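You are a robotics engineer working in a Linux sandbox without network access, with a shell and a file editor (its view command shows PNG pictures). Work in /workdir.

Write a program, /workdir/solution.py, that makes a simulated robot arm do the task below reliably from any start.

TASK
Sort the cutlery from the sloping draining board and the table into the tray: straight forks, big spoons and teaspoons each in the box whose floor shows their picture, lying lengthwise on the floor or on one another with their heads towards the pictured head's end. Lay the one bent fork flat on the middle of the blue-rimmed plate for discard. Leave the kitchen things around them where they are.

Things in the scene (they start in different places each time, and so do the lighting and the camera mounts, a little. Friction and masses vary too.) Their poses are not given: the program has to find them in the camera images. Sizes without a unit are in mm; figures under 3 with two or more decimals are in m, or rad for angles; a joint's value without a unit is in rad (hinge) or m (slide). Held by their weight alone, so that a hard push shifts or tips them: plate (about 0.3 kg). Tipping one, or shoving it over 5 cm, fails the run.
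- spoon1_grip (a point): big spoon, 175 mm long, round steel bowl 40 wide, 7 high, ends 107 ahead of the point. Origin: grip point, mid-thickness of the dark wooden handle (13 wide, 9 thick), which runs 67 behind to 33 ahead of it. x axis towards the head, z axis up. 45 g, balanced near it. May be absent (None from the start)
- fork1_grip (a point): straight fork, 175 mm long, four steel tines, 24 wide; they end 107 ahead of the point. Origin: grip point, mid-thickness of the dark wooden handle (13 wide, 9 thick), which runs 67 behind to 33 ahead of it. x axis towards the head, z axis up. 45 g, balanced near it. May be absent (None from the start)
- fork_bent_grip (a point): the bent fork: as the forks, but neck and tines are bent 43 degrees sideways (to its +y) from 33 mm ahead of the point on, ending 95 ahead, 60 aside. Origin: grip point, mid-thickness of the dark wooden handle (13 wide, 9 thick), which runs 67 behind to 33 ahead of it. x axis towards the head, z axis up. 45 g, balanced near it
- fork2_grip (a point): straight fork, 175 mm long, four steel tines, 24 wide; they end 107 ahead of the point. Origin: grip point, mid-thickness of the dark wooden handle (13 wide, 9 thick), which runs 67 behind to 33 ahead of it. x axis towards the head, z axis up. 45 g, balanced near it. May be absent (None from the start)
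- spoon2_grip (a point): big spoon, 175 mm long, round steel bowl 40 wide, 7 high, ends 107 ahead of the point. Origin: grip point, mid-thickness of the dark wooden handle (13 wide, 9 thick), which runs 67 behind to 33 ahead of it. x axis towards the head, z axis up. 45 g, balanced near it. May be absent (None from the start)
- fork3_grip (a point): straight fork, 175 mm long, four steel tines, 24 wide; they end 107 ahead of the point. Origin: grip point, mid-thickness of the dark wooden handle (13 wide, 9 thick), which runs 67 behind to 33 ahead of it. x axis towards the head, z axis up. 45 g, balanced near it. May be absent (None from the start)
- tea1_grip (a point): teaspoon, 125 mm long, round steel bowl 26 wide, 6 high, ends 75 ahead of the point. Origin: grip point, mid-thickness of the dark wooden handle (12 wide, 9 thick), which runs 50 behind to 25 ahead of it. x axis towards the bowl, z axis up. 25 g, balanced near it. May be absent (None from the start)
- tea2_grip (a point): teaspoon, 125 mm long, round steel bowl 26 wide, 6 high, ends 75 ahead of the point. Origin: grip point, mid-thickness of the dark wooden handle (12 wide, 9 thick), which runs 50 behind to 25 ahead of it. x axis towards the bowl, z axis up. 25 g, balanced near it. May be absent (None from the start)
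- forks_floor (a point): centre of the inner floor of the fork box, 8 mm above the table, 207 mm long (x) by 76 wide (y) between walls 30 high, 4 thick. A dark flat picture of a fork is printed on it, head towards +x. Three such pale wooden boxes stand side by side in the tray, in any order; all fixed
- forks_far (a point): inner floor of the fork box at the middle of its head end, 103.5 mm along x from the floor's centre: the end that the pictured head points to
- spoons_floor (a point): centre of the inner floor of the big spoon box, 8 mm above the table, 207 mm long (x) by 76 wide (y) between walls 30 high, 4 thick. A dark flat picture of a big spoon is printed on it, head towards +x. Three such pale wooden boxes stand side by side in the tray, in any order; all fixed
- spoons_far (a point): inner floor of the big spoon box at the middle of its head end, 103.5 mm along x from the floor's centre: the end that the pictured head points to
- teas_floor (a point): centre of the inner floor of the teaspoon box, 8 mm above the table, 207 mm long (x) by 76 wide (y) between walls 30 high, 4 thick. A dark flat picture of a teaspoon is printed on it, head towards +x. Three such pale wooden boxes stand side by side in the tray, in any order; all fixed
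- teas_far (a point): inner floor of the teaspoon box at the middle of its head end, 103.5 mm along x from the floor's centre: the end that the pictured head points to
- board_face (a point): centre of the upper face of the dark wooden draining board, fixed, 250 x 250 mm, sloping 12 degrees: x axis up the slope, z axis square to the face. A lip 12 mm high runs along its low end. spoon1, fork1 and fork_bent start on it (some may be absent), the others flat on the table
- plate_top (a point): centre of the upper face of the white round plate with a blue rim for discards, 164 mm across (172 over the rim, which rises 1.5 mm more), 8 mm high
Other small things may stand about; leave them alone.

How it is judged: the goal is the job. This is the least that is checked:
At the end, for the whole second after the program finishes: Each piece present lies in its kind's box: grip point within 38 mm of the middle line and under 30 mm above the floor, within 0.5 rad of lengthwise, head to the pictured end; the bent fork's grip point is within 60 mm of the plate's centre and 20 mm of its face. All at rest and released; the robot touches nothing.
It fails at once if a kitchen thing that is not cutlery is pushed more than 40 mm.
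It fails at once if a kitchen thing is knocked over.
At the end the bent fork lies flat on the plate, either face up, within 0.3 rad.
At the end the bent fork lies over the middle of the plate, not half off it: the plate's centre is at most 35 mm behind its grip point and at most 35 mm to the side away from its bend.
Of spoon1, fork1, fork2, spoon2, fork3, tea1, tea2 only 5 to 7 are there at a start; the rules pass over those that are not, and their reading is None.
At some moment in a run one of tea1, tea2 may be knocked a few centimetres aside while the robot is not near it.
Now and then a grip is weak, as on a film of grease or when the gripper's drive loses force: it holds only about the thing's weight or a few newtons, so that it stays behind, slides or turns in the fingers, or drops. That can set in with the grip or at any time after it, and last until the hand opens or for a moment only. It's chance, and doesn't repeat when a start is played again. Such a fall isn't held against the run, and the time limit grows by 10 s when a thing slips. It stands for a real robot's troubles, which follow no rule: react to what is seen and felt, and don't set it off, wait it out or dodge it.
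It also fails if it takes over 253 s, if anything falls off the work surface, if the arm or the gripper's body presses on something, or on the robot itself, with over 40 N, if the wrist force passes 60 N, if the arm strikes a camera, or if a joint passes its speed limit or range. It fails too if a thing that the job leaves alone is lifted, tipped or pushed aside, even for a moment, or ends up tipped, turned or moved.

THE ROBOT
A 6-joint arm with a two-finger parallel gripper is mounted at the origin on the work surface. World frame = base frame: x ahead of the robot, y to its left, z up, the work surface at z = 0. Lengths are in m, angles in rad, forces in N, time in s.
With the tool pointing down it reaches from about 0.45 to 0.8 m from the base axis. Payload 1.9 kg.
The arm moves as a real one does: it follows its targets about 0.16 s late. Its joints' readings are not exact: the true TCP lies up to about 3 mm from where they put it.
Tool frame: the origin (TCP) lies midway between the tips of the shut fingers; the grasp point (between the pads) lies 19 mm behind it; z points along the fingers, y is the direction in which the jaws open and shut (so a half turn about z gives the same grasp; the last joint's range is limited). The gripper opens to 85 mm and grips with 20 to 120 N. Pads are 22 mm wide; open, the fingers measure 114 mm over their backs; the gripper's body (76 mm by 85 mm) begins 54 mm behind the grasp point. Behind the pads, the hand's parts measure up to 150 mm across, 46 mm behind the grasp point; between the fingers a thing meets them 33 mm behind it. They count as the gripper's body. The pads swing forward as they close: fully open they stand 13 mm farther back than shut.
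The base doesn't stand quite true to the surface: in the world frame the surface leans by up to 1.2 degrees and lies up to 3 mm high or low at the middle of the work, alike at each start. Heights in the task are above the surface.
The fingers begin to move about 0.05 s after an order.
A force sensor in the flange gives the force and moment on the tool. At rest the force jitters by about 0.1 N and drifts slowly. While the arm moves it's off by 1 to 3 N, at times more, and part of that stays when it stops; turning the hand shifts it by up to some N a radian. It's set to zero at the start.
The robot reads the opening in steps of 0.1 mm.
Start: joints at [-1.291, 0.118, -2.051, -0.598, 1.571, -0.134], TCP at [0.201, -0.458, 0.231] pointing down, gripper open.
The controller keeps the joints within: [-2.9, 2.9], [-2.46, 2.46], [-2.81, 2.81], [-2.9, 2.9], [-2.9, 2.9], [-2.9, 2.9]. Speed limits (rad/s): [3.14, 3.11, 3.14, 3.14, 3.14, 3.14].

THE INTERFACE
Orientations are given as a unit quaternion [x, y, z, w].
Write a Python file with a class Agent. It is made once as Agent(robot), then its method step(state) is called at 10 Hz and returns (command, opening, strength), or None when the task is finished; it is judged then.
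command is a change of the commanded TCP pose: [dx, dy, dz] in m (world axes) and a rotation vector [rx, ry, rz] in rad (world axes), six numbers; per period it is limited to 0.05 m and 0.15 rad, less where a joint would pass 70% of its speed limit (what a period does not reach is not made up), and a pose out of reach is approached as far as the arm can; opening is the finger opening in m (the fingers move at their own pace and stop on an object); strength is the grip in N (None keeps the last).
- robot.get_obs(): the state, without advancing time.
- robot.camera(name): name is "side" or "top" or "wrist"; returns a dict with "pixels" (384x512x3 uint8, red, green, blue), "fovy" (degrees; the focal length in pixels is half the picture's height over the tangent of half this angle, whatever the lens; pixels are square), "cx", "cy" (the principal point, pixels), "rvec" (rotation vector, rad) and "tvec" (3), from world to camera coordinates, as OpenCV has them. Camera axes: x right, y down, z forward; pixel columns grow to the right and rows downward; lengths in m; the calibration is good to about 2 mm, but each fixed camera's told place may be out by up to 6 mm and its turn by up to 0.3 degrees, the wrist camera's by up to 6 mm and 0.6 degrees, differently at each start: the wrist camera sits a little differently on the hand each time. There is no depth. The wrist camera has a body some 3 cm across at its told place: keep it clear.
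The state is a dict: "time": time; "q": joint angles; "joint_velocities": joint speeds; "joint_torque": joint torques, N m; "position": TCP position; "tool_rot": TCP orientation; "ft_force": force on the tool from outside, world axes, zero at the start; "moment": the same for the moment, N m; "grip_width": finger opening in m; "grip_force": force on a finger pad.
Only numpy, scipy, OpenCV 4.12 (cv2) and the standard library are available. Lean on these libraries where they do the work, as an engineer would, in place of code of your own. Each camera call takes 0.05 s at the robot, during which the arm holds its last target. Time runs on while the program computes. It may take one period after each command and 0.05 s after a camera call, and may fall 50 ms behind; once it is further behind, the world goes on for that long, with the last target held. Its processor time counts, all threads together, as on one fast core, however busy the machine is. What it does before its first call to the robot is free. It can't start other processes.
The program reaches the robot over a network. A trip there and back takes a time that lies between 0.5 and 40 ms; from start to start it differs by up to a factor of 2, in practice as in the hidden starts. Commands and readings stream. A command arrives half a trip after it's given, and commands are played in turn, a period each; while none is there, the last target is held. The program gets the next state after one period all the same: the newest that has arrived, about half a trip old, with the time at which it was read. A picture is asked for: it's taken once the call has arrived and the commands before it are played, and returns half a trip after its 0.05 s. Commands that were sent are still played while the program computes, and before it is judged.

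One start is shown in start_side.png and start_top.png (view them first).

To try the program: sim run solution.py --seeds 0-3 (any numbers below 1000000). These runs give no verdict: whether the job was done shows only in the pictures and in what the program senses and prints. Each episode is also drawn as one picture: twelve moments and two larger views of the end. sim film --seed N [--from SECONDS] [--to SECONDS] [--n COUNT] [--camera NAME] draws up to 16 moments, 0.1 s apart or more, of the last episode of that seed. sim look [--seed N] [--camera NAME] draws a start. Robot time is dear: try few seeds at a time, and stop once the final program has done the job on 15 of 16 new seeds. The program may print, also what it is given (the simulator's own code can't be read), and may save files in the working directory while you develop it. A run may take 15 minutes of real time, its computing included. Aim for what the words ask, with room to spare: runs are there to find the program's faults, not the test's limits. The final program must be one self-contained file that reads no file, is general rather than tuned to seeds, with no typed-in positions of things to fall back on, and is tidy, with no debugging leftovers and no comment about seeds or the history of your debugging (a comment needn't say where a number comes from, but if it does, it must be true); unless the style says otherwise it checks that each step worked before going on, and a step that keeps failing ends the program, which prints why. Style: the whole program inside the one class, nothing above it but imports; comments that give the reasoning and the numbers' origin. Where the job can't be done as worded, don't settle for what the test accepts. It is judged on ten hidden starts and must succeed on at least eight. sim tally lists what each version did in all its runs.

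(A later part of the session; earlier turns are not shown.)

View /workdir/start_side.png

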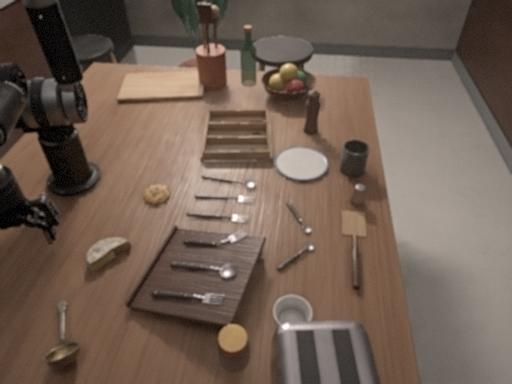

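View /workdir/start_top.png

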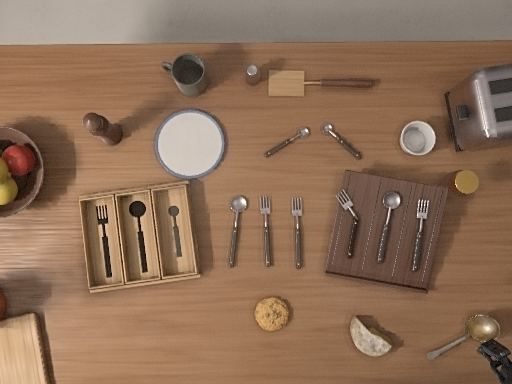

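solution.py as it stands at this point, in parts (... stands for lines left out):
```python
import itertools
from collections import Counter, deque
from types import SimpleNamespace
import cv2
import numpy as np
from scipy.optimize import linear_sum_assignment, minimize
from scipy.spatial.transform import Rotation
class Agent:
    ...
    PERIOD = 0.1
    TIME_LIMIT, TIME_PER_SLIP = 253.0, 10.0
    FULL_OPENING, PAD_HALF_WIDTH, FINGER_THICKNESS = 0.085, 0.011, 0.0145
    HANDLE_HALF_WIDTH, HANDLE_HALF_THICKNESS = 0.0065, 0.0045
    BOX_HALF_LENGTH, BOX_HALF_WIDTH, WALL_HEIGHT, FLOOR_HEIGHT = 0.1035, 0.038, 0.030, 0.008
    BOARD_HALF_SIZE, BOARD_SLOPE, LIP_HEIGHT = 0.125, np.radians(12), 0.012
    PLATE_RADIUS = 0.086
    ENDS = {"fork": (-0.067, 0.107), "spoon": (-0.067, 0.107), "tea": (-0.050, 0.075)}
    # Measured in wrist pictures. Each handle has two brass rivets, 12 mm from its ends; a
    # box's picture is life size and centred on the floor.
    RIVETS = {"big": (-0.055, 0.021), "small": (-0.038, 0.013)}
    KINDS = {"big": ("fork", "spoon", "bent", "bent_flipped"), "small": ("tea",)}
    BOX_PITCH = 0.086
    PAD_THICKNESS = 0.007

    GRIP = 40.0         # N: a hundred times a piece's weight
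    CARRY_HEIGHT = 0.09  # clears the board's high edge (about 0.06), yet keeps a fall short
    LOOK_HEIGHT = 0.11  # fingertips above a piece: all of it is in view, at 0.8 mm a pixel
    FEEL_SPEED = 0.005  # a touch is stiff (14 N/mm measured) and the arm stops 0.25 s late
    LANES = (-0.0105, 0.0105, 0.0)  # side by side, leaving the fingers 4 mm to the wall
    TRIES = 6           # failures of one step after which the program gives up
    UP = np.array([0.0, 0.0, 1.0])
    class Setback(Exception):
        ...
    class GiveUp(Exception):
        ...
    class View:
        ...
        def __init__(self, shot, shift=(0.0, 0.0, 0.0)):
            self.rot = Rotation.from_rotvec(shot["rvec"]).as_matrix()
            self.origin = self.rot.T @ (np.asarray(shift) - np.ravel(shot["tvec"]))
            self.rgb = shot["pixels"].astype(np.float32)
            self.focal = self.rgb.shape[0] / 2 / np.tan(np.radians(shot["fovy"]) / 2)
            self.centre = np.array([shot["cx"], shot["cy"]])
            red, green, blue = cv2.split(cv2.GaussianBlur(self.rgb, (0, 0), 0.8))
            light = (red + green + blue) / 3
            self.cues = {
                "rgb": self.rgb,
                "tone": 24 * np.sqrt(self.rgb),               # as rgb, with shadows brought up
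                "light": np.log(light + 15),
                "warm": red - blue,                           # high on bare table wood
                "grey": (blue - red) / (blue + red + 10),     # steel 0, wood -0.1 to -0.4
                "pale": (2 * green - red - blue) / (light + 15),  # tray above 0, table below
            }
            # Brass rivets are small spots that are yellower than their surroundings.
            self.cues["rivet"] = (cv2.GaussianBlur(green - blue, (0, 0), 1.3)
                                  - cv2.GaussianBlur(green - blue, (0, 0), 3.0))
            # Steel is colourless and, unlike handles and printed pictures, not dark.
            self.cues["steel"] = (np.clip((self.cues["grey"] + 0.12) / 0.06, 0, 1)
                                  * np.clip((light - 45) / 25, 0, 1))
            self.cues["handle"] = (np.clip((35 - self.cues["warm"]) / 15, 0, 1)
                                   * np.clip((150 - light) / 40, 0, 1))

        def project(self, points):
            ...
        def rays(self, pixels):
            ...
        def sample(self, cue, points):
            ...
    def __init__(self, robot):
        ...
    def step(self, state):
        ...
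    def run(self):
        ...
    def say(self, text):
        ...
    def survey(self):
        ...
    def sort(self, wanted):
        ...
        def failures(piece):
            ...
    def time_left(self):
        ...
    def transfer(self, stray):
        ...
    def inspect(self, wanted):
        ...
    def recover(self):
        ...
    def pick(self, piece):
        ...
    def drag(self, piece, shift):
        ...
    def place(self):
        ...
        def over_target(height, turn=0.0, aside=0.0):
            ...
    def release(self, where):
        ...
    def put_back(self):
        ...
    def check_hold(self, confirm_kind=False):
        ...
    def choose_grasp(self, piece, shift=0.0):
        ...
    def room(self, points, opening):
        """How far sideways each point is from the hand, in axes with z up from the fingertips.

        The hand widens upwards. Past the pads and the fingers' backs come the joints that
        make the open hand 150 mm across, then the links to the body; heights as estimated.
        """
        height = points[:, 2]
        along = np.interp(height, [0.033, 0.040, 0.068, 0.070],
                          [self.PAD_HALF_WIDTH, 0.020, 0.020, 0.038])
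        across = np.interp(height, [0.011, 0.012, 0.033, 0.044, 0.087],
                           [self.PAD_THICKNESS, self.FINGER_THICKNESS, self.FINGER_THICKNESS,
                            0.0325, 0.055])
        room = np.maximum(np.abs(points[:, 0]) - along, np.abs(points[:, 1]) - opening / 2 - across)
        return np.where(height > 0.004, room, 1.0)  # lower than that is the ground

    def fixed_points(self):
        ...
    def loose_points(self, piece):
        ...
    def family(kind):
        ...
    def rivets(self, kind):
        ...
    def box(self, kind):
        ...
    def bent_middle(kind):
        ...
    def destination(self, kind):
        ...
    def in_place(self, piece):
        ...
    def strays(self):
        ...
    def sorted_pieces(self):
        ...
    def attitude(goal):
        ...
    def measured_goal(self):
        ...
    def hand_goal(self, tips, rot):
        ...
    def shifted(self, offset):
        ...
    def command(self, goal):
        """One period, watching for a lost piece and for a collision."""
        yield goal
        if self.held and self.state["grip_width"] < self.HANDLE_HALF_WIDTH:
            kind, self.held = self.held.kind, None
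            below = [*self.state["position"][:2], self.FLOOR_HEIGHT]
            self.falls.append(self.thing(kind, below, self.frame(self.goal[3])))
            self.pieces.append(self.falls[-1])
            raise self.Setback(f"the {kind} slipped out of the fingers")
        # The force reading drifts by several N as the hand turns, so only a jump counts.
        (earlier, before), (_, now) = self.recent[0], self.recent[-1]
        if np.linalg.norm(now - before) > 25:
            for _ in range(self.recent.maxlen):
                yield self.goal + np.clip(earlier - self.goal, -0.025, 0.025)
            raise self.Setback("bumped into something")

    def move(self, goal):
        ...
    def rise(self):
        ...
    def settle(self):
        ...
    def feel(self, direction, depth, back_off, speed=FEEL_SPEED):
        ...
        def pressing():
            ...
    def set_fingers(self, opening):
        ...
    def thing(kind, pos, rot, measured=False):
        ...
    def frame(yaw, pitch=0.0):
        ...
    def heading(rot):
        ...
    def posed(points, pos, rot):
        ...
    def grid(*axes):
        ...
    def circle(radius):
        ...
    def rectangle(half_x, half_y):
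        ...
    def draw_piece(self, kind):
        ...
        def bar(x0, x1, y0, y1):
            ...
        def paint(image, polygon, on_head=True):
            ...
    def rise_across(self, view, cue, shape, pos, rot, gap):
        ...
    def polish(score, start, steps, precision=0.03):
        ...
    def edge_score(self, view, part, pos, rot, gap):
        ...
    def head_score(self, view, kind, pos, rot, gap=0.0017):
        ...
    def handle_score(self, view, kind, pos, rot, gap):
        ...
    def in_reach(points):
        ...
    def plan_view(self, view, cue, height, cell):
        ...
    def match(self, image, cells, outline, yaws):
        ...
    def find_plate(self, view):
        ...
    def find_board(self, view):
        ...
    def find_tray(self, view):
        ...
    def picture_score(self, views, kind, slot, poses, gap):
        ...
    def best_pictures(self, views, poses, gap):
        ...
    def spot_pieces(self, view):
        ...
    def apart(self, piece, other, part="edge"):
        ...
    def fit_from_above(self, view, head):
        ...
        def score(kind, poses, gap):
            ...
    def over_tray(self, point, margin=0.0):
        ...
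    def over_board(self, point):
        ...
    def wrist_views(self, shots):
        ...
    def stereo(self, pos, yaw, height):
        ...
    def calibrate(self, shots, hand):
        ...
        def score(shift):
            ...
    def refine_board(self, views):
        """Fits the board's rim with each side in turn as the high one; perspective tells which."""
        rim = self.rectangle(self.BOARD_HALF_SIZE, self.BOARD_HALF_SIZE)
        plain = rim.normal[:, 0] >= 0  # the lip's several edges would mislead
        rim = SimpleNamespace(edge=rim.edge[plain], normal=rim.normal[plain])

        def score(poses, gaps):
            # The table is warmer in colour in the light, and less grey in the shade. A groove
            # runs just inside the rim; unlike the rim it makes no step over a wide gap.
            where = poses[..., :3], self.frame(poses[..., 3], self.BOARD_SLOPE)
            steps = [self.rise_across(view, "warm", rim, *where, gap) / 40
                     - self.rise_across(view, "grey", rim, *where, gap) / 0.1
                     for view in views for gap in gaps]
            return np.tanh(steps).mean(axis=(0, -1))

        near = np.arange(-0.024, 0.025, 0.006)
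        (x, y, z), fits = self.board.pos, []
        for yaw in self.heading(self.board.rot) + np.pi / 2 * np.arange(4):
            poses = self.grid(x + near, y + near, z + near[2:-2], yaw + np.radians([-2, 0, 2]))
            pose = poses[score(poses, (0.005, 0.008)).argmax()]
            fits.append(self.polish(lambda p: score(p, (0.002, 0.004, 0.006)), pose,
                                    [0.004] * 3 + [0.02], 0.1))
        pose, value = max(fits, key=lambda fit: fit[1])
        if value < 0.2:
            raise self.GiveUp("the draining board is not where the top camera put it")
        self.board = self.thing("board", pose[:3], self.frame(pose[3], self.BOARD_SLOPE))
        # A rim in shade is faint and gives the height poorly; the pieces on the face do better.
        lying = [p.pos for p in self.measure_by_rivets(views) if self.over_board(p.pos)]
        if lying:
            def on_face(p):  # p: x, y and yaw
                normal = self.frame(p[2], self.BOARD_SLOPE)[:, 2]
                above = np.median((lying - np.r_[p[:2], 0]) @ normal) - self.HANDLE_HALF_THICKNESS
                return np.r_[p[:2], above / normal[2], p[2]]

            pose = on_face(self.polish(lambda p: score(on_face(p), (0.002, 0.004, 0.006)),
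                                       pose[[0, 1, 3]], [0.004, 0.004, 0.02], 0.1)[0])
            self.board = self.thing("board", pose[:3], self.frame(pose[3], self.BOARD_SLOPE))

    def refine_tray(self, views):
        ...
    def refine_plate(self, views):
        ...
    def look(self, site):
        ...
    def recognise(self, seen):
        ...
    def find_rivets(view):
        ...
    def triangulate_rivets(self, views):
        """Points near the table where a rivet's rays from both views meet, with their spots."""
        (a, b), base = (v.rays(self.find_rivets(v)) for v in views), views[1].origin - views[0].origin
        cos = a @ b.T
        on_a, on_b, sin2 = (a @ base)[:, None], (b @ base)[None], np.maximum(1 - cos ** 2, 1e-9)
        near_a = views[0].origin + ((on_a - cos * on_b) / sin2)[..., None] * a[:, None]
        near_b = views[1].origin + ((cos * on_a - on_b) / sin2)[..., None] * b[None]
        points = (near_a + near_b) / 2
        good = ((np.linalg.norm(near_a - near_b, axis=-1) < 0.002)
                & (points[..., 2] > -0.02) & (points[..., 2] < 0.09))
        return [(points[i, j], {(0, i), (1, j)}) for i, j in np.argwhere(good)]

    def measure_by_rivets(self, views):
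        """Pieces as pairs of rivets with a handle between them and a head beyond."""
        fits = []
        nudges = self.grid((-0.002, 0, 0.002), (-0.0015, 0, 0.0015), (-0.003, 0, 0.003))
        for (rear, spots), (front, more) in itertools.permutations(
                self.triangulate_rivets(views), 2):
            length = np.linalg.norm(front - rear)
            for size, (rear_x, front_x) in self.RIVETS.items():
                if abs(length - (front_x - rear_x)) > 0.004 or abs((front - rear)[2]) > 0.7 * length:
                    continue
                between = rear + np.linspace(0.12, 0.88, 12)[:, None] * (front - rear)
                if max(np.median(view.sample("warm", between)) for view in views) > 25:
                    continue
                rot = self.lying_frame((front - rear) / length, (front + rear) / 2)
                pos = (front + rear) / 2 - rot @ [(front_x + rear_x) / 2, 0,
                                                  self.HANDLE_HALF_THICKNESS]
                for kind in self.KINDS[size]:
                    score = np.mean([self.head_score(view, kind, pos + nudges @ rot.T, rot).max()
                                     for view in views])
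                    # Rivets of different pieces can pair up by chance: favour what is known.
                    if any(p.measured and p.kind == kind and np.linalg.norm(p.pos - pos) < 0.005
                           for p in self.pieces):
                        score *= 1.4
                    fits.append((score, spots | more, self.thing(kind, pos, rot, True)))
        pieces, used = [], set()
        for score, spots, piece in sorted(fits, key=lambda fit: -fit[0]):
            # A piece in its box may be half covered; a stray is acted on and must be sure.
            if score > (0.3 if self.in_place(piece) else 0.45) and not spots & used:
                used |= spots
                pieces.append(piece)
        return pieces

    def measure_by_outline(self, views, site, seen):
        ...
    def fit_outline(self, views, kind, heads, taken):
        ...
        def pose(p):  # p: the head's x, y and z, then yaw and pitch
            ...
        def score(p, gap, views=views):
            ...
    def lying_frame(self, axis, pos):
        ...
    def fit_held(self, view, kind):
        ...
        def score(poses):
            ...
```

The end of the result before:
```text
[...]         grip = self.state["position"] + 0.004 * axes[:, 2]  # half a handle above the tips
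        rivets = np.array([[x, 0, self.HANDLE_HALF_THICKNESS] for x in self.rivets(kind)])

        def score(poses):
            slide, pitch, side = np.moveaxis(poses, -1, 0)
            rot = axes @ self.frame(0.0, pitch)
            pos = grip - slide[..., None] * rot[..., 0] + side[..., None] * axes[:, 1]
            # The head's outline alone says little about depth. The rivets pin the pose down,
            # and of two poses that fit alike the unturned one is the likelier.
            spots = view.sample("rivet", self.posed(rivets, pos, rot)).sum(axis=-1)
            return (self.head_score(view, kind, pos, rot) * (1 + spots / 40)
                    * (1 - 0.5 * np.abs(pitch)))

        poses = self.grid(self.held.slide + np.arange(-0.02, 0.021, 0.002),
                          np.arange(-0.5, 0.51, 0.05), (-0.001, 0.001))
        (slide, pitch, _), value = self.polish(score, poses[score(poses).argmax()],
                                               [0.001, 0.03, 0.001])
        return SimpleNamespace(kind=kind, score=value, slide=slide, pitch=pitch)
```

```bash
cd /workdir; python3 - <<'E'
s=open('solution.py').read()
def rep(a,b):
    global s
    assert a in s,a
    s=s.replace(a,b)
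def between(a,b,new):
    global s
    i=s.index(a); j=s.index(b,i); s=s[:i]+new+s[j:]
rep("        if np.linalg.norm(now - before) > 25:","        if np.linalg.norm(now - before) > 25 and np.linalg.norm(now) > np.linalg.norm(before):")
between("    GRIP = 40.0","    UP = np",'''    GRIP = 40.0                     # N: some ninety times a big piece's weight
    CARRY_HEIGHT = 0.09             # clears the board's high edge (about 0.06); a short fall
    LOOK_HEIGHT = 0.11              # fingertips above a piece: all in view, 0.8 mm a pixel
    FEEL_SPEED = 0.005              # a touch is stiff (14 N/mm measured) and the arm stops late
    LANES = (-0.0105, 0.0105, 0.0)  # side by side, leaving the fingers 4 mm to the wall
    TRIES = 6                       # failures of one step after which the program gives up
''')
between('                "tone": 24','            }\n','''                "tone": 24 * np.sqrt(self.rgb),                   # rgb with shadows brought up
                "light": np.log(light + 15),
                "warm": red - blue,                               # high on bare table wood
                "grey": (blue - red) / (blue + red + 10),         # about 0 on steel, less on wood
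                "pale": (2 * green - red - blue) / (light + 15),  # higher on tray than on table
''')
rep('''            self.cues["handle"] = (''','''            # Handles are nearly colourless too, but never bright.
            self.cues["handle"] = (''')
rep("make the open hand 150 mm across, then the links to the body; heights as estimated.","make the open hand 150 mm across, then the links to the body. Widths come from the\n        task's description; the heights at which they begin are estimates.")
rep('''        lying = [p.pos for p in self.measure_by_rivets(views) if self.over_board(p.pos)]
        if lying:
''','''        seen = [p for p in self.measure_by_rivets(views) if self.over_board(p.pos)]
        if seen:
            lying, now = np.array([p.pos for p in seen]), self.recognise(seen)
            self.pieces = seen + [p for p in self.pieces if id(p) not in now]

''')
rep('''        (a, b), base = (v.rays(self.find_rivets(v)) for v in views), views[1].origin - views[0].origin
''','''        a, b = (view.rays(self.find_rivets(view)) for view in views)
        base = views[1].origin - views[0].origin
''')
rep('''                if abs(length - (front_x - rear_x)) > 0.004 or abs((front - rear)[2]) > 0.7 * length:
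''','''                steep = abs(front[2] - rear[2]) > 0.7 * length
                if steep or abs(length - (front_x - rear_x)) > 0.004:
''')
open('solution.py','w').write(s)
E
awk 'length>100{print FILENAME": "FNR": "$0}' solution.py; sed -n 283,600p solution.py
cat > inj5.py <<'E'
Dev=Agent
class Agent(Dev):
    used=()
    def drop(s,kind,pos,rot,h):
        yield from s.move(s.hand_goal(pos+[0,0,.08],rot))
        yield from s.move(s.hand_goal(pos+[0,0,h],rot)); yield from s.settle()
        s.say('INJECT '+kind); yield from s.release(s.thing(kind,pos,rot))
        for _ in range(4): yield s.goal
        raise s.Setback('test')
    def place(s):
        kind=s.held.kind
        if kind not in s.used:
            s.used+=(kind,); R=s.tray.rot
            if kind=='tea': yield from s.drop(kind,s.box('fork')+R@[-.02,.026,0],R,.036)
            if kind=='fork': yield from s.drop(kind,s.tray.pos+R@[-.02,-.133,0],R,.07)
            if kind=='spoon': raise s.Setback('test turned')
            if kind=='bent': yield from s.drop(kind,s.plate.pos+[-.03,-.075,0],s.frame(0)@Rotation.from_euler('x',.9).as_matrix(),.07)
        return (yield from Dev.place(s))
E
python3 mkdev.py 1 inj5.py; sim run dev.py --seeds 4 | cut -c1-220
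```

```text
            push = self.state["ft_force"][2] - free
            # Hold about 10 N, with a gain of a quarter of a touch's compliance, for the lag.
            down = np.clip((10 - push) / 56000, -0.001, 0.0004) if push > 2.5 else 0.0004
            across = 0.0008 * (push > 6)
            left -= across
            if left < 0 or self.goal[2] < piece.pos[2] - 0.003:
                break
            yield from self.command(self.shifted(across * away - down * self.UP))

    def place(self):
        """Lays the held piece down where it belongs; returns the pose it should have there."""
        target, pile = self.destination(self.held.kind)

        def over_target(height, turn=0.0, aside=0.0):
            rot = target.rot @ self.frame(turn)
            tips = (target.pos + aside * target.rot[:, 1] + height * self.UP
                    + rot @ [self.held.slide, 0, -self.HANDLE_HALF_THICKNESS])
            return self.hand_goal(tips, rot @ self.frame(0.0, -self.held.pitch))

        if self.held.kind in self.tray.order:
            # Cross the tray low and crosswise: a piece that falls then lies on top of the
            # walls, easy to grasp, instead of tumbling into a corner of the wrong box.
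            height = self.WALL_HEIGHT + 0.018 + self.ENDS["fork"][1] * abs(np.sin(self.held.pitch))
            height = max([height] + [p.pos[2] - self.tray.pos[2] + 0.035 for p in self.strays()
                                     if self.over_tray(p.pos, 0.05)])
            turn = 1.45 if self.goal[3] - self.heading(target.rot) > 0.5 else -1.45
            here, there = (np.array([self.goal[:3], target.pos]) - self.tray.pos) @ target.rot[:, 1]
            outside = 1.5 * self.BOX_PITCH + 0.05
            if abs(here - there) > self.BOX_HALF_WIDTH:
                yield from self.move(over_target(height, turn,
                                                 np.clip(here, -outside, outside) - there))
                yield from self.move(over_target(height, turn))
            yield from self.move(over_target(height))
        else:
            yield from self.move(over_target(self.CARRY_HEIGHT - target.pos[2]))
        yield from self.check_hold()
        # 7 mm covers the error of the height as seen; a tilted pad reaches lower.
        gap = pile + 0.007 + self.PAD_HALF_WIDTH * abs(np.sin(self.held.pitch))
        yield from self.move(over_target(gap))
        if not (yield from self.feel(-self.UP, gap + 0.010, 0.001)):
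            raise self.Setback(f"felt nothing under the {self.held.kind}")
        yield from self.release(target)
        yield from self.rise()
        return target

    def release(self, where):
        """Lets go, opening only a little, as walls and other pieces are close."""
        self.held = None
        self.pieces.append(where)
        yield from self.set_fingers(self.state["grip_width"] + 0.006)

    def put_back(self):
        """Sets a badly held piece down where it was picked up, to be grasped afresh."""
        origin = self.held.origin
        hanging = 0.11  # the most that a piece can stick out below the fingertips
        try:
            yield from self.move(self.shifted((hanging + 0.06 - self.goal[2]) * self.UP))
            yield from self.move(self.hand_goal(origin.pos + (hanging + 0.02) * self.UP,
                                                origin.rot))
            yield from self.feel(-self.UP, hanging + 0.015, 0.001, 1.6 * self.FEEL_SPEED)
        except self.Setback as reason:
            self.say(str(reason))
        if self.held:
            yield from self.release(self.thing(origin.kind, origin.pos, origin.rot))

    def check_hold(self, confirm_kind=False):
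        """Finds how the piece sits in the fingers now, by fitting it in a wrist picture."""
        yield from self.settle()
        view, = self.wrist_views([self.robot.camera("wrist")])
        fit = self.fit_held(view, self.held.kind)
        if confirm_kind and fit.score < 1.1:  # the right kind, face up, scores about 1.3
            best = max((self.fit_held(view, kind) for kind in self.shapes), key=lambda f: f.score)
            fit = best if best.score > fit.score + 0.2 else fit
        if fit.score < 0.3:
            raise self.Setback(f"the {self.held.kind} has turned in the fingers")
        self.held.kind, self.held.slide = fit.kind, fit.slide
        self.held.pitch = fit.pitch if abs(fit.pitch) > 0.12 else 0.0  # less is the fit's noise

    def choose_grasp(self, piece, shift=0.0):
        """The grasp with the most room for the fingers, were the piece `shift` to its left.

        It has offsets along and across the handle, an opening, the height above the handle's
        underside from which to feel the way down, and a merit: the room, less a price for
        holding the piece away from its balance point.
        """
        underside = piece.pos + piece.rot @ [0, shift, -self.HANDLE_HALF_THICKNESS]
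        fixed, loose = ((points - underside) @ piece.rot
                        for points in (self.fixed_points(), self.loose_points(piece)))
        fixed, loose = (p[np.abs(p[:, :2]).max(axis=1) < 0.11] for p in (fixed, loose))
        rear, front = self.rivets(piece.kind)
        grasps = []
        for slide, opening, side in itertools.product(
                np.r_[0, np.arange(rear + 0.01, front, 0.006)], (0.030, 0.025, 0.020),
                (0.0, -0.002, 0.002, -0.005, 0.005)):
            play = opening / 2 - abs(side) - self.HANDLE_HALF_WIDTH
            if play < 0.001:
                continue
            points = np.vstack([fixed, loose]) - [slide, side, 0]
            room = self.room(points, opening)
            # Other pieces may give way to a finger; what is fixed will not.
            merit = (min(room.min(initial=play), 0.008) - 0.08 * abs(slide)
                     + 5 * room[:len(fixed)].min(initial=0.0))
            # Feel the way from above whatever is close, and from above the handle at least.
            clear = points[room < 0.003, 2].max(initial=0.005) + 0.005
            grasps.append(SimpleNamespace(merit=merit, slide=slide, side=side, opening=opening,
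                                          clear=clear))
        return max(grasps, key=lambda grasp: grasp.merit)

    def room(self, points, opening):
        """How far sideways each point is from the hand, in axes with z up from the fingertips.

        The hand widens upwards. Past the pads and the fingers' backs come the joints that
        make the open hand 150 mm across, then the links to the body. Widths come from the
        task's description; the heights at which they begin are estimates.
        """
        height = points[:, 2]
        along = np.interp(height, [0.033, 0.040, 0.068, 0.070],
                          [self.PAD_HALF_WIDTH, 0.020, 0.020, 0.038])
        across = np.interp(height, [0.011, 0.012, 0.033, 0.044, 0.087],
                           [self.PAD_THICKNESS, self.FINGER_THICKNESS, self.FINGER_THICKNESS,
                            0.0325, 0.055])
        room = np.maximum(np.abs(points[:, 0]) - along, np.abs(points[:, 1]) - opening / 2 - across)
        return np.where(height > 0.004, room, 1.0)  # lower than that is the ground

    def fixed_points(self):
        """Points along the tops of the boxes' 4 mm walls and of the board's rim and lip."""
        walls = np.vstack([self.rectangle(self.BOX_HALF_LENGTH + t, self.BOX_HALF_WIDTH + t).edge
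                           for t in (0.0, 0.004)]) + self.WALL_HEIGHT * self.UP
        rim = self.rectangle(self.BOARD_HALF_SIZE, self.BOARD_HALF_SIZE)
        rim.edge[rim.normal[:, 0] < 0, 2] = self.LIP_HEIGHT
        return np.vstack([self.posed(walls, self.box(kind), self.tray.rot)
                          for kind in self.tray.order]
                         + [self.posed(rim.edge, self.board.pos, self.board.rot)])

    def loose_points(self, piece):
        """Points along the plate's rim and the tops of the other pieces."""
        top = self.HANDLE_HALF_THICKNESS * self.UP
        return np.vstack([self.plate.pos + self.circle(self.PLATE_RADIUS).edge]
                         + [self.posed(self.shapes[p.kind].edge + top, p.pos, p.rot)
                            for p in self.pieces if p is not piece])

    # ------------------------------------------------------------------ where things belong

    @staticmethod
    def family(kind):
        return "bent" if kind == "bent_flipped" else kind

    def rivets(self, kind):
        return self.RIVETS["small" if kind == "tea" else "big"]

    def box(self, kind):
        """The centre of the floor of that kind's box."""
        return self.tray.pos + self.tray.rot[:, 1] * self.BOX_PITCH * (
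            self.tray.order.index(kind) - 1)

    @staticmethod
    def bent_middle(kind):
        """A point between the bent fork's handle and the line joining its two ends."""
        return np.array([0.014, 0.020 if kind == "bent" else -0.020, 0.0])

    def destination(self, kind):
        """The pose to give a piece, and the height of what may lie there already."""
        lift = self.HANDLE_HALF_THICKNESS * self.UP
        if self.family(kind) == "bent":
            # Pointing away from the base keeps the hand on the near side of the plate.
            rot = self.frame(np.arctan2(self.plate.pos[1], self.plate.pos[0]))
            pos = self.plate.pos - rot @ self.bent_middle(kind) + lift
            return self.thing(kind, pos, rot), 0.005  # its ends come down on the rim
        box, rot = self.box(kind), self.tray.rot
        there = np.reshape([(p.pos - box) @ rot for p in self.pieces + self.unseen], (-1, 3))
        there = there[(np.abs(there[:, 0]) < self.BOX_HALF_LENGTH)
                      & (np.abs(there[:, 1]) < self.BOX_HALF_WIDTH)]
        lane = max(self.LANES, key=lambda y: np.abs(there[:, 1] - y).min(initial=1.0))
        pile = max(there[:, 2].max(), lift[2]) + lift[2] if len(there) else 0.0
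        return self.thing(kind, box + rot @ [-np.mean(self.ENDS[kind]), lane, 0] + lift, rot), pile

    def in_place(self, piece):
        """Whether a piece lies as asked, by limits well inside the task's."""
        if not piece.measured or abs(piece.rot[2, 0]) > 0.22:
            return False
        if self.family(piece.kind) == "bent":
            off = piece.pos + piece.rot @ self.bent_middle(piece.kind) - self.plate.pos
            return np.linalg.norm(off[:2]) < 0.02 and off[2] < 0.014
        ends = piece.pos + np.outer(self.ENDS[piece.kind], piece.rot[:, 0])
        ends = (ends - self.box(piece.kind)) @ self.tray.rot
        return (np.all(np.abs(ends[:, :2]) < [self.BOX_HALF_LENGTH + 0.005, self.BOX_HALF_WIDTH])
                and piece.pos[2] - self.tray.pos[2] < 0.025
                and piece.rot[:, 0] @ self.tray.rot[:, 0] > np.cos(0.4))

    def strays(self):
        return [piece for piece in self.pieces if not self.in_place(piece)]

    def sorted_pieces(self):
        return Counter(self.family(piece.kind) for piece in self.pieces if self.in_place(piece))

    # ------------------------------------------------------------------ motion

    @staticmethod
    def attitude(goal):
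        return (Rotation.from_rotvec([goal[4], goal[5], 0.0])
                * Rotation.from_euler("ZX", [goal[3], np.pi]))

    def measured_goal(self):
        axes = Rotation.from_quat(self.state["tool_rot"]).as_matrix()
        return self.hand_goal(self.state["position"], axes * [1, -1, -1])

    def hand_goal(self, tips, rot):
        """The goal with the fingers along rot's -z and the camera on its +x side."""
        tilt = Rotation.align_vectors([rot[:, 2]], [self.UP])[0]
        yaw = self.heading(tilt.inv().as_matrix() @ rot)
        # The last joint is the first joint less the yaw, and ends at 2.9. By the joints'
        # readings the hand stands 67 mm to the left of the first joint's plane. If the limit
        # leaves the jaws a little askew, closing them turns the piece into line.
        middle = np.arctan2(tips[1], tips[0]) - np.arcsin(0.067 / np.hypot(tips[0], tips[1]))
        yaw = middle + np.clip((yaw - middle + np.pi) % (2 * np.pi) - np.pi, -2.75, 2.75)
        return np.r_[tips, yaw, tilt.as_rotvec()[:2]]

    def shifted(self, offset):
        return self.goal + np.r_[offset, 0, 0, 0]

    def command(self, goal):
        """One period, watching for a lost piece and for a collision."""
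        yield goal
        if self.held and self.state["grip_width"] < self.HANDLE_HALF_WIDTH:
            kind, self.held = self.held.kind, None
            below = [*self.state["position"][:2], self.FLOOR_HEIGHT]
            self.falls.append(self.thing(kind, below, self.frame(self.goal[3])))
            self.pieces.append(self.falls[-1])
            raise self.Setback(f"the {kind} slipped out of the fingers")
        # The force reading drifts by several N as the hand turns, so only a jump counts.
        (earlier, before), (_, now) = self.recent[0], self.recent[-1]
        if np.linalg.norm(now - before) > 25 and np.linalg.norm(now) > np.linalg.norm(before):
            for _ in range(self.recent.maxlen):
                yield self.goal + np.clip(earlier - self.goal, -0.025, 0.025)
            raise self.Setback("bumped into something")

    def move(self, goal):
        """Eases to a goal along an arc round the base, which keeps the path within reach."""
        start, end = (np.r_[np.hypot(g[0], g[1]), np.arctan2(g[1], g[0]), g[2:]]
                      for g in (self.goal, goal))
        distance = np.linalg.norm(goal[:3] - self.goal[:3])
        angle = np.linalg.norm(goal[3:] - self.goal[3:])
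        speed, acceleration = (0.32, 1.0) if self.held else (0.42, 1.6)
        # A smoothstep's peak speed is 1.5 d/T and its peak acceleration 6 d/T^2. Going out or
        # down swings the joints most; these rates keep them under the controller's 70 % cap.
        folding = np.linalg.norm((end - start)[[0, 2]])
        time = max(1.5 * np.linalg.norm([distance / speed, folding / 0.3, angle / 1.3]),
                   np.sqrt(6 * distance / acceleration))
        for u in np.linspace(0, 1, int(np.ceil(time / self.PERIOD)) + 1)[1:]:
            radius, bearing, *rest = start + (end - start) * u * u * (3 - 2 * u)
            yield from self.command(np.r_[radius * np.cos(bearing), radius * np.sin(bearing), rest])

    def rise(self):
        yield from self.move(self.shifted(max(self.CARRY_HEIGHT - self.goal[2], 0) * self.UP))

    def settle(self):
        """Waits for the arm to stop, and sees to it that it has stopped at its goal."""
        for _ in range(self.TRIES):
            for waited in range(12):
                if waited >= 3 and np.abs(self.state["joint_velocities"]).max() < 0.02:
                    break
                yield from self.command(self.goal)
            if np.linalg.norm(self.state["position"] - self.goal[:3]) < 0.003:
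                return
            # Motion that the controller refused is not made up: go on from where the arm is.
            wanted, self.goal = self.goal, self.measured_goal()
            yield from self.move(wanted)
        self.goal = self.measured_goal()
        raise self.Setback("the arm does not reach its goal")

    def feel(self, direction, depth, back_off, speed=FEEL_SPEED):
        """Creeps until something pushes back, then backs off; returns whether it touched."""
        yield from self.settle()
        rest, creep = self.state["ft_force"] @ direction, speed * self.PERIOD

        def pressing():
            return rest - self.state["ft_force"] @ direction > 2.5  # five times the noise

        steps = int(depth / creep)
        for step in range(steps + 3):  # the arm arrives three periods after its goal
            yield from self.command(self.shifted(direction * creep * (step < steps)))
            if pressing():
                break
        else:
            return False
        # When the push is felt, the goal is about three periods' creep past the surface.
        yield self.shifted(-direction * (3 * creep + back_off))
        for waited in range(15):
            if waited >= 2 and not pressing():
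                return True
            yield self.shifted(-direction * creep * (waited >= 3))
        raise self.Setback("still pressing on something after backing off")

    def set_fingers(self, opening):
        self.opening = opening
        for waited in range(15):
            width = self.state["grip_width"]
            yield self.goal
            if waited >= 2 and abs(self.state["grip_width"] - width) < 0.0003:
                break

    # ------------------------------------------------------------------ shapes and fitting

    @staticmethod
    def thing(kind, pos, rot, measured=False):
        """A piece; `measured` tells a wrist measurement from a rough guess."""
        return SimpleNamespace(kind=kind, pos=np.array(pos), rot=rot, measured=measured)

    @staticmethod
    def frame(yaw, pitch=0.0):
        """Axes turned by yaw, with x raised by pitch; either may be an array."""
        angles = np.stack(np.broadcast_arrays(yaw, -pitch), axis=-1)
        return Rotation.from_euler("ZY", angles).as_matrix()

    @staticmethod
    def heading(rot):
        return np.arctan2(rot[1, 0], rot[0, 0])

seed 4: ran (198.79 s, 2.57 s of it while the program computed)
  peaks (forces smoothed over 0.04 s; joint_speed as a share of its limit): {'wrist_N': 27.41, 'joint_speed': 0.5}
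  printed:
    board sides [0.58, 0.45, 0.29, 0.39, 0.57]
    shift [ 0.2  3.1 -1.7] tray [0.4772 0.2473 0.0068] plate [0.6995 0.1584 0.0045] board [ 0.46  -0.313  0.031] 0.11
      10.2 s  6 pieces; boxes from right to left: ('tea', 'spoon', 'fork')
    d/run_9221806711.pkl
      13.8 s     see tea [ 675 -214   -3] y-46 p0 0.99
      23.5 s  INJECT tea
      24.2 s  test
      26.5 s     see tea [457 360   9] y-2 p-1 0.74
               grasp {'merit': -54.4, 'slide': 8.0, 'side': 0.0, 'opening': 30.0, 'clear': 38.0}
      26.5 s  drag -0.020
      32.4 s  no room for the fingers; dragged the tea aside
      34.7 s     see tea [458 342  10] y-2 p1 0.97
               grasp {'merit': 4.0, 'slide': 0.0, 'side': -2.0, 'opening': 25.0, 'clear': 10.0}
      50.6 s     see tea [463 151   7] y0 p1 0.99* | fork [493  44  -3] y-4 p1 0.88
      50.6 s  tea put away
      52.5 s     see fork [493  44  -2] y-5 p-0 1.00 | spoon [485 -33  -4] y-7 p-0 0.91 | fork [494 -98  -4] y2 p-0 0.92
      58.9 s  INJECT fork
      59.6 s  test
      61.6 s     see tea [463 151   8] y0 p1 0.99* | spoon [486 -32  -4] y-7 p-0 0.66 | fork [451  65  -2] y-11 p1 0.94
               grasp {'merit': 6.3, 'slide': 3.0, 'side': -2.0, 'opening': 30.0, 'clear': 10.0}
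      77.7 s     see tea [464 151   7] y0 p0 0.85* | fork [457 324   9] y0 p-1 0.99*
      77.7 s  fork put away
      80.3 s     see spoon [485 -32  -3] y-7 p-0 0.98 | fork [494 -98  -4] y3 p1 0.95 | tea [463 152   7] y0 p-0 0.80*
      85.5 s     held spoon 1.29 slide -1.1 pitch 0.01 w 12.8 F 7.3
      85.5 s  test turned
     105.7 s     see fork [494 -97  -3] y2 p-0 0.96 | tea [463 151   7] y0 p0 0.82* | spoon [485 -32  -3] y-7 p-0 0.96
     121.0 s     see tea [464 151   7] y0 p0 0.98* | fork [457 324   9] y0 p-0 0.93* | spoon [456 238   8] y0 p1 1.00*
     121.0 s  spoon put away
     123.5 s     see fork [494 -98  -4] y2 p0 1.00
     140.8 s     see spoon [456 238   8] y0 p0 0.95* | fork [457 323   9] y1 p1 0.97* | fork [457 346  11] y0 p1 0.92*
     140.8 s  fork put away
     144.2 s     see fork [ 433 -238   31] y10 p12 0.95 | bent [ 456 -397   31] y5 p11 0.89
     155.4 s     held fork 1.06 slide -0.6 pitch -0.09 w 11.4 F 43.3
     160.0 s     see spoon [456 238   8] y0 p1 0.96* | fork [457 323   9] y0 p0 0.89* | fork [458 347   9] y1 p0 0.85* | tea [464 152   7] y-0 p-1 0.80* | fork [456 335  16] y0 p-0 0.93*
     160.0 s  fork put away
     163.8 s     see bent [ 456 -397   32] y6 p12 0.97
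     169.0 s     held bent 1.23 slide -0.6 pitch -0.03 w 12.8 F 6.5
     172.5 s  INJECT bent
     173.2 s  test
     176.0 s     see bent [673  92   7] y-10 p1 0.75
     180.9 s     held fork 0.53 slide 20.0 pitch -0.05 w 11.4 F 44.0
     180.9 s     held spoon 0.25 slide 20.5 pitch 0.21 w 11.4 F 44.0
     180.9 s     held bent_flipped 0.03 slide 1.8 pitch -0.48 w 11.4 F 44.0
     180.9 s     held tea 0.63 slide 9.9 pitch -0.00 w 11.4 F 44.0
     182.2 s     held bent 0.92 slide -1.3 pitch -0.03 w 11.4 F 44.0
     188.9 s     see bent [690 136   8] y13 p0 0.61*
     188.9 s  bent put away
     197.3 s     see spoon [456 238   8] y0 p-0 0.99* | tea [464 151   7] y1 p1 0.97* | fork [456 335  16] y-0 p1 0.89* | fork [456 323   8] y0 p-1 0.84* | fork [458 347  10] y1 p1 0.81*
     197.3 s  done: {'spoon': 1, 'tea': 1, 'fork': 3, 'bent': 1}
    feels 7 8 7 7 7 6 7 124! 6 6 6 10 7 2 8 7 9
seed 4 drawn, picture: /workdir/pics/film_21_4.png
1 run
```

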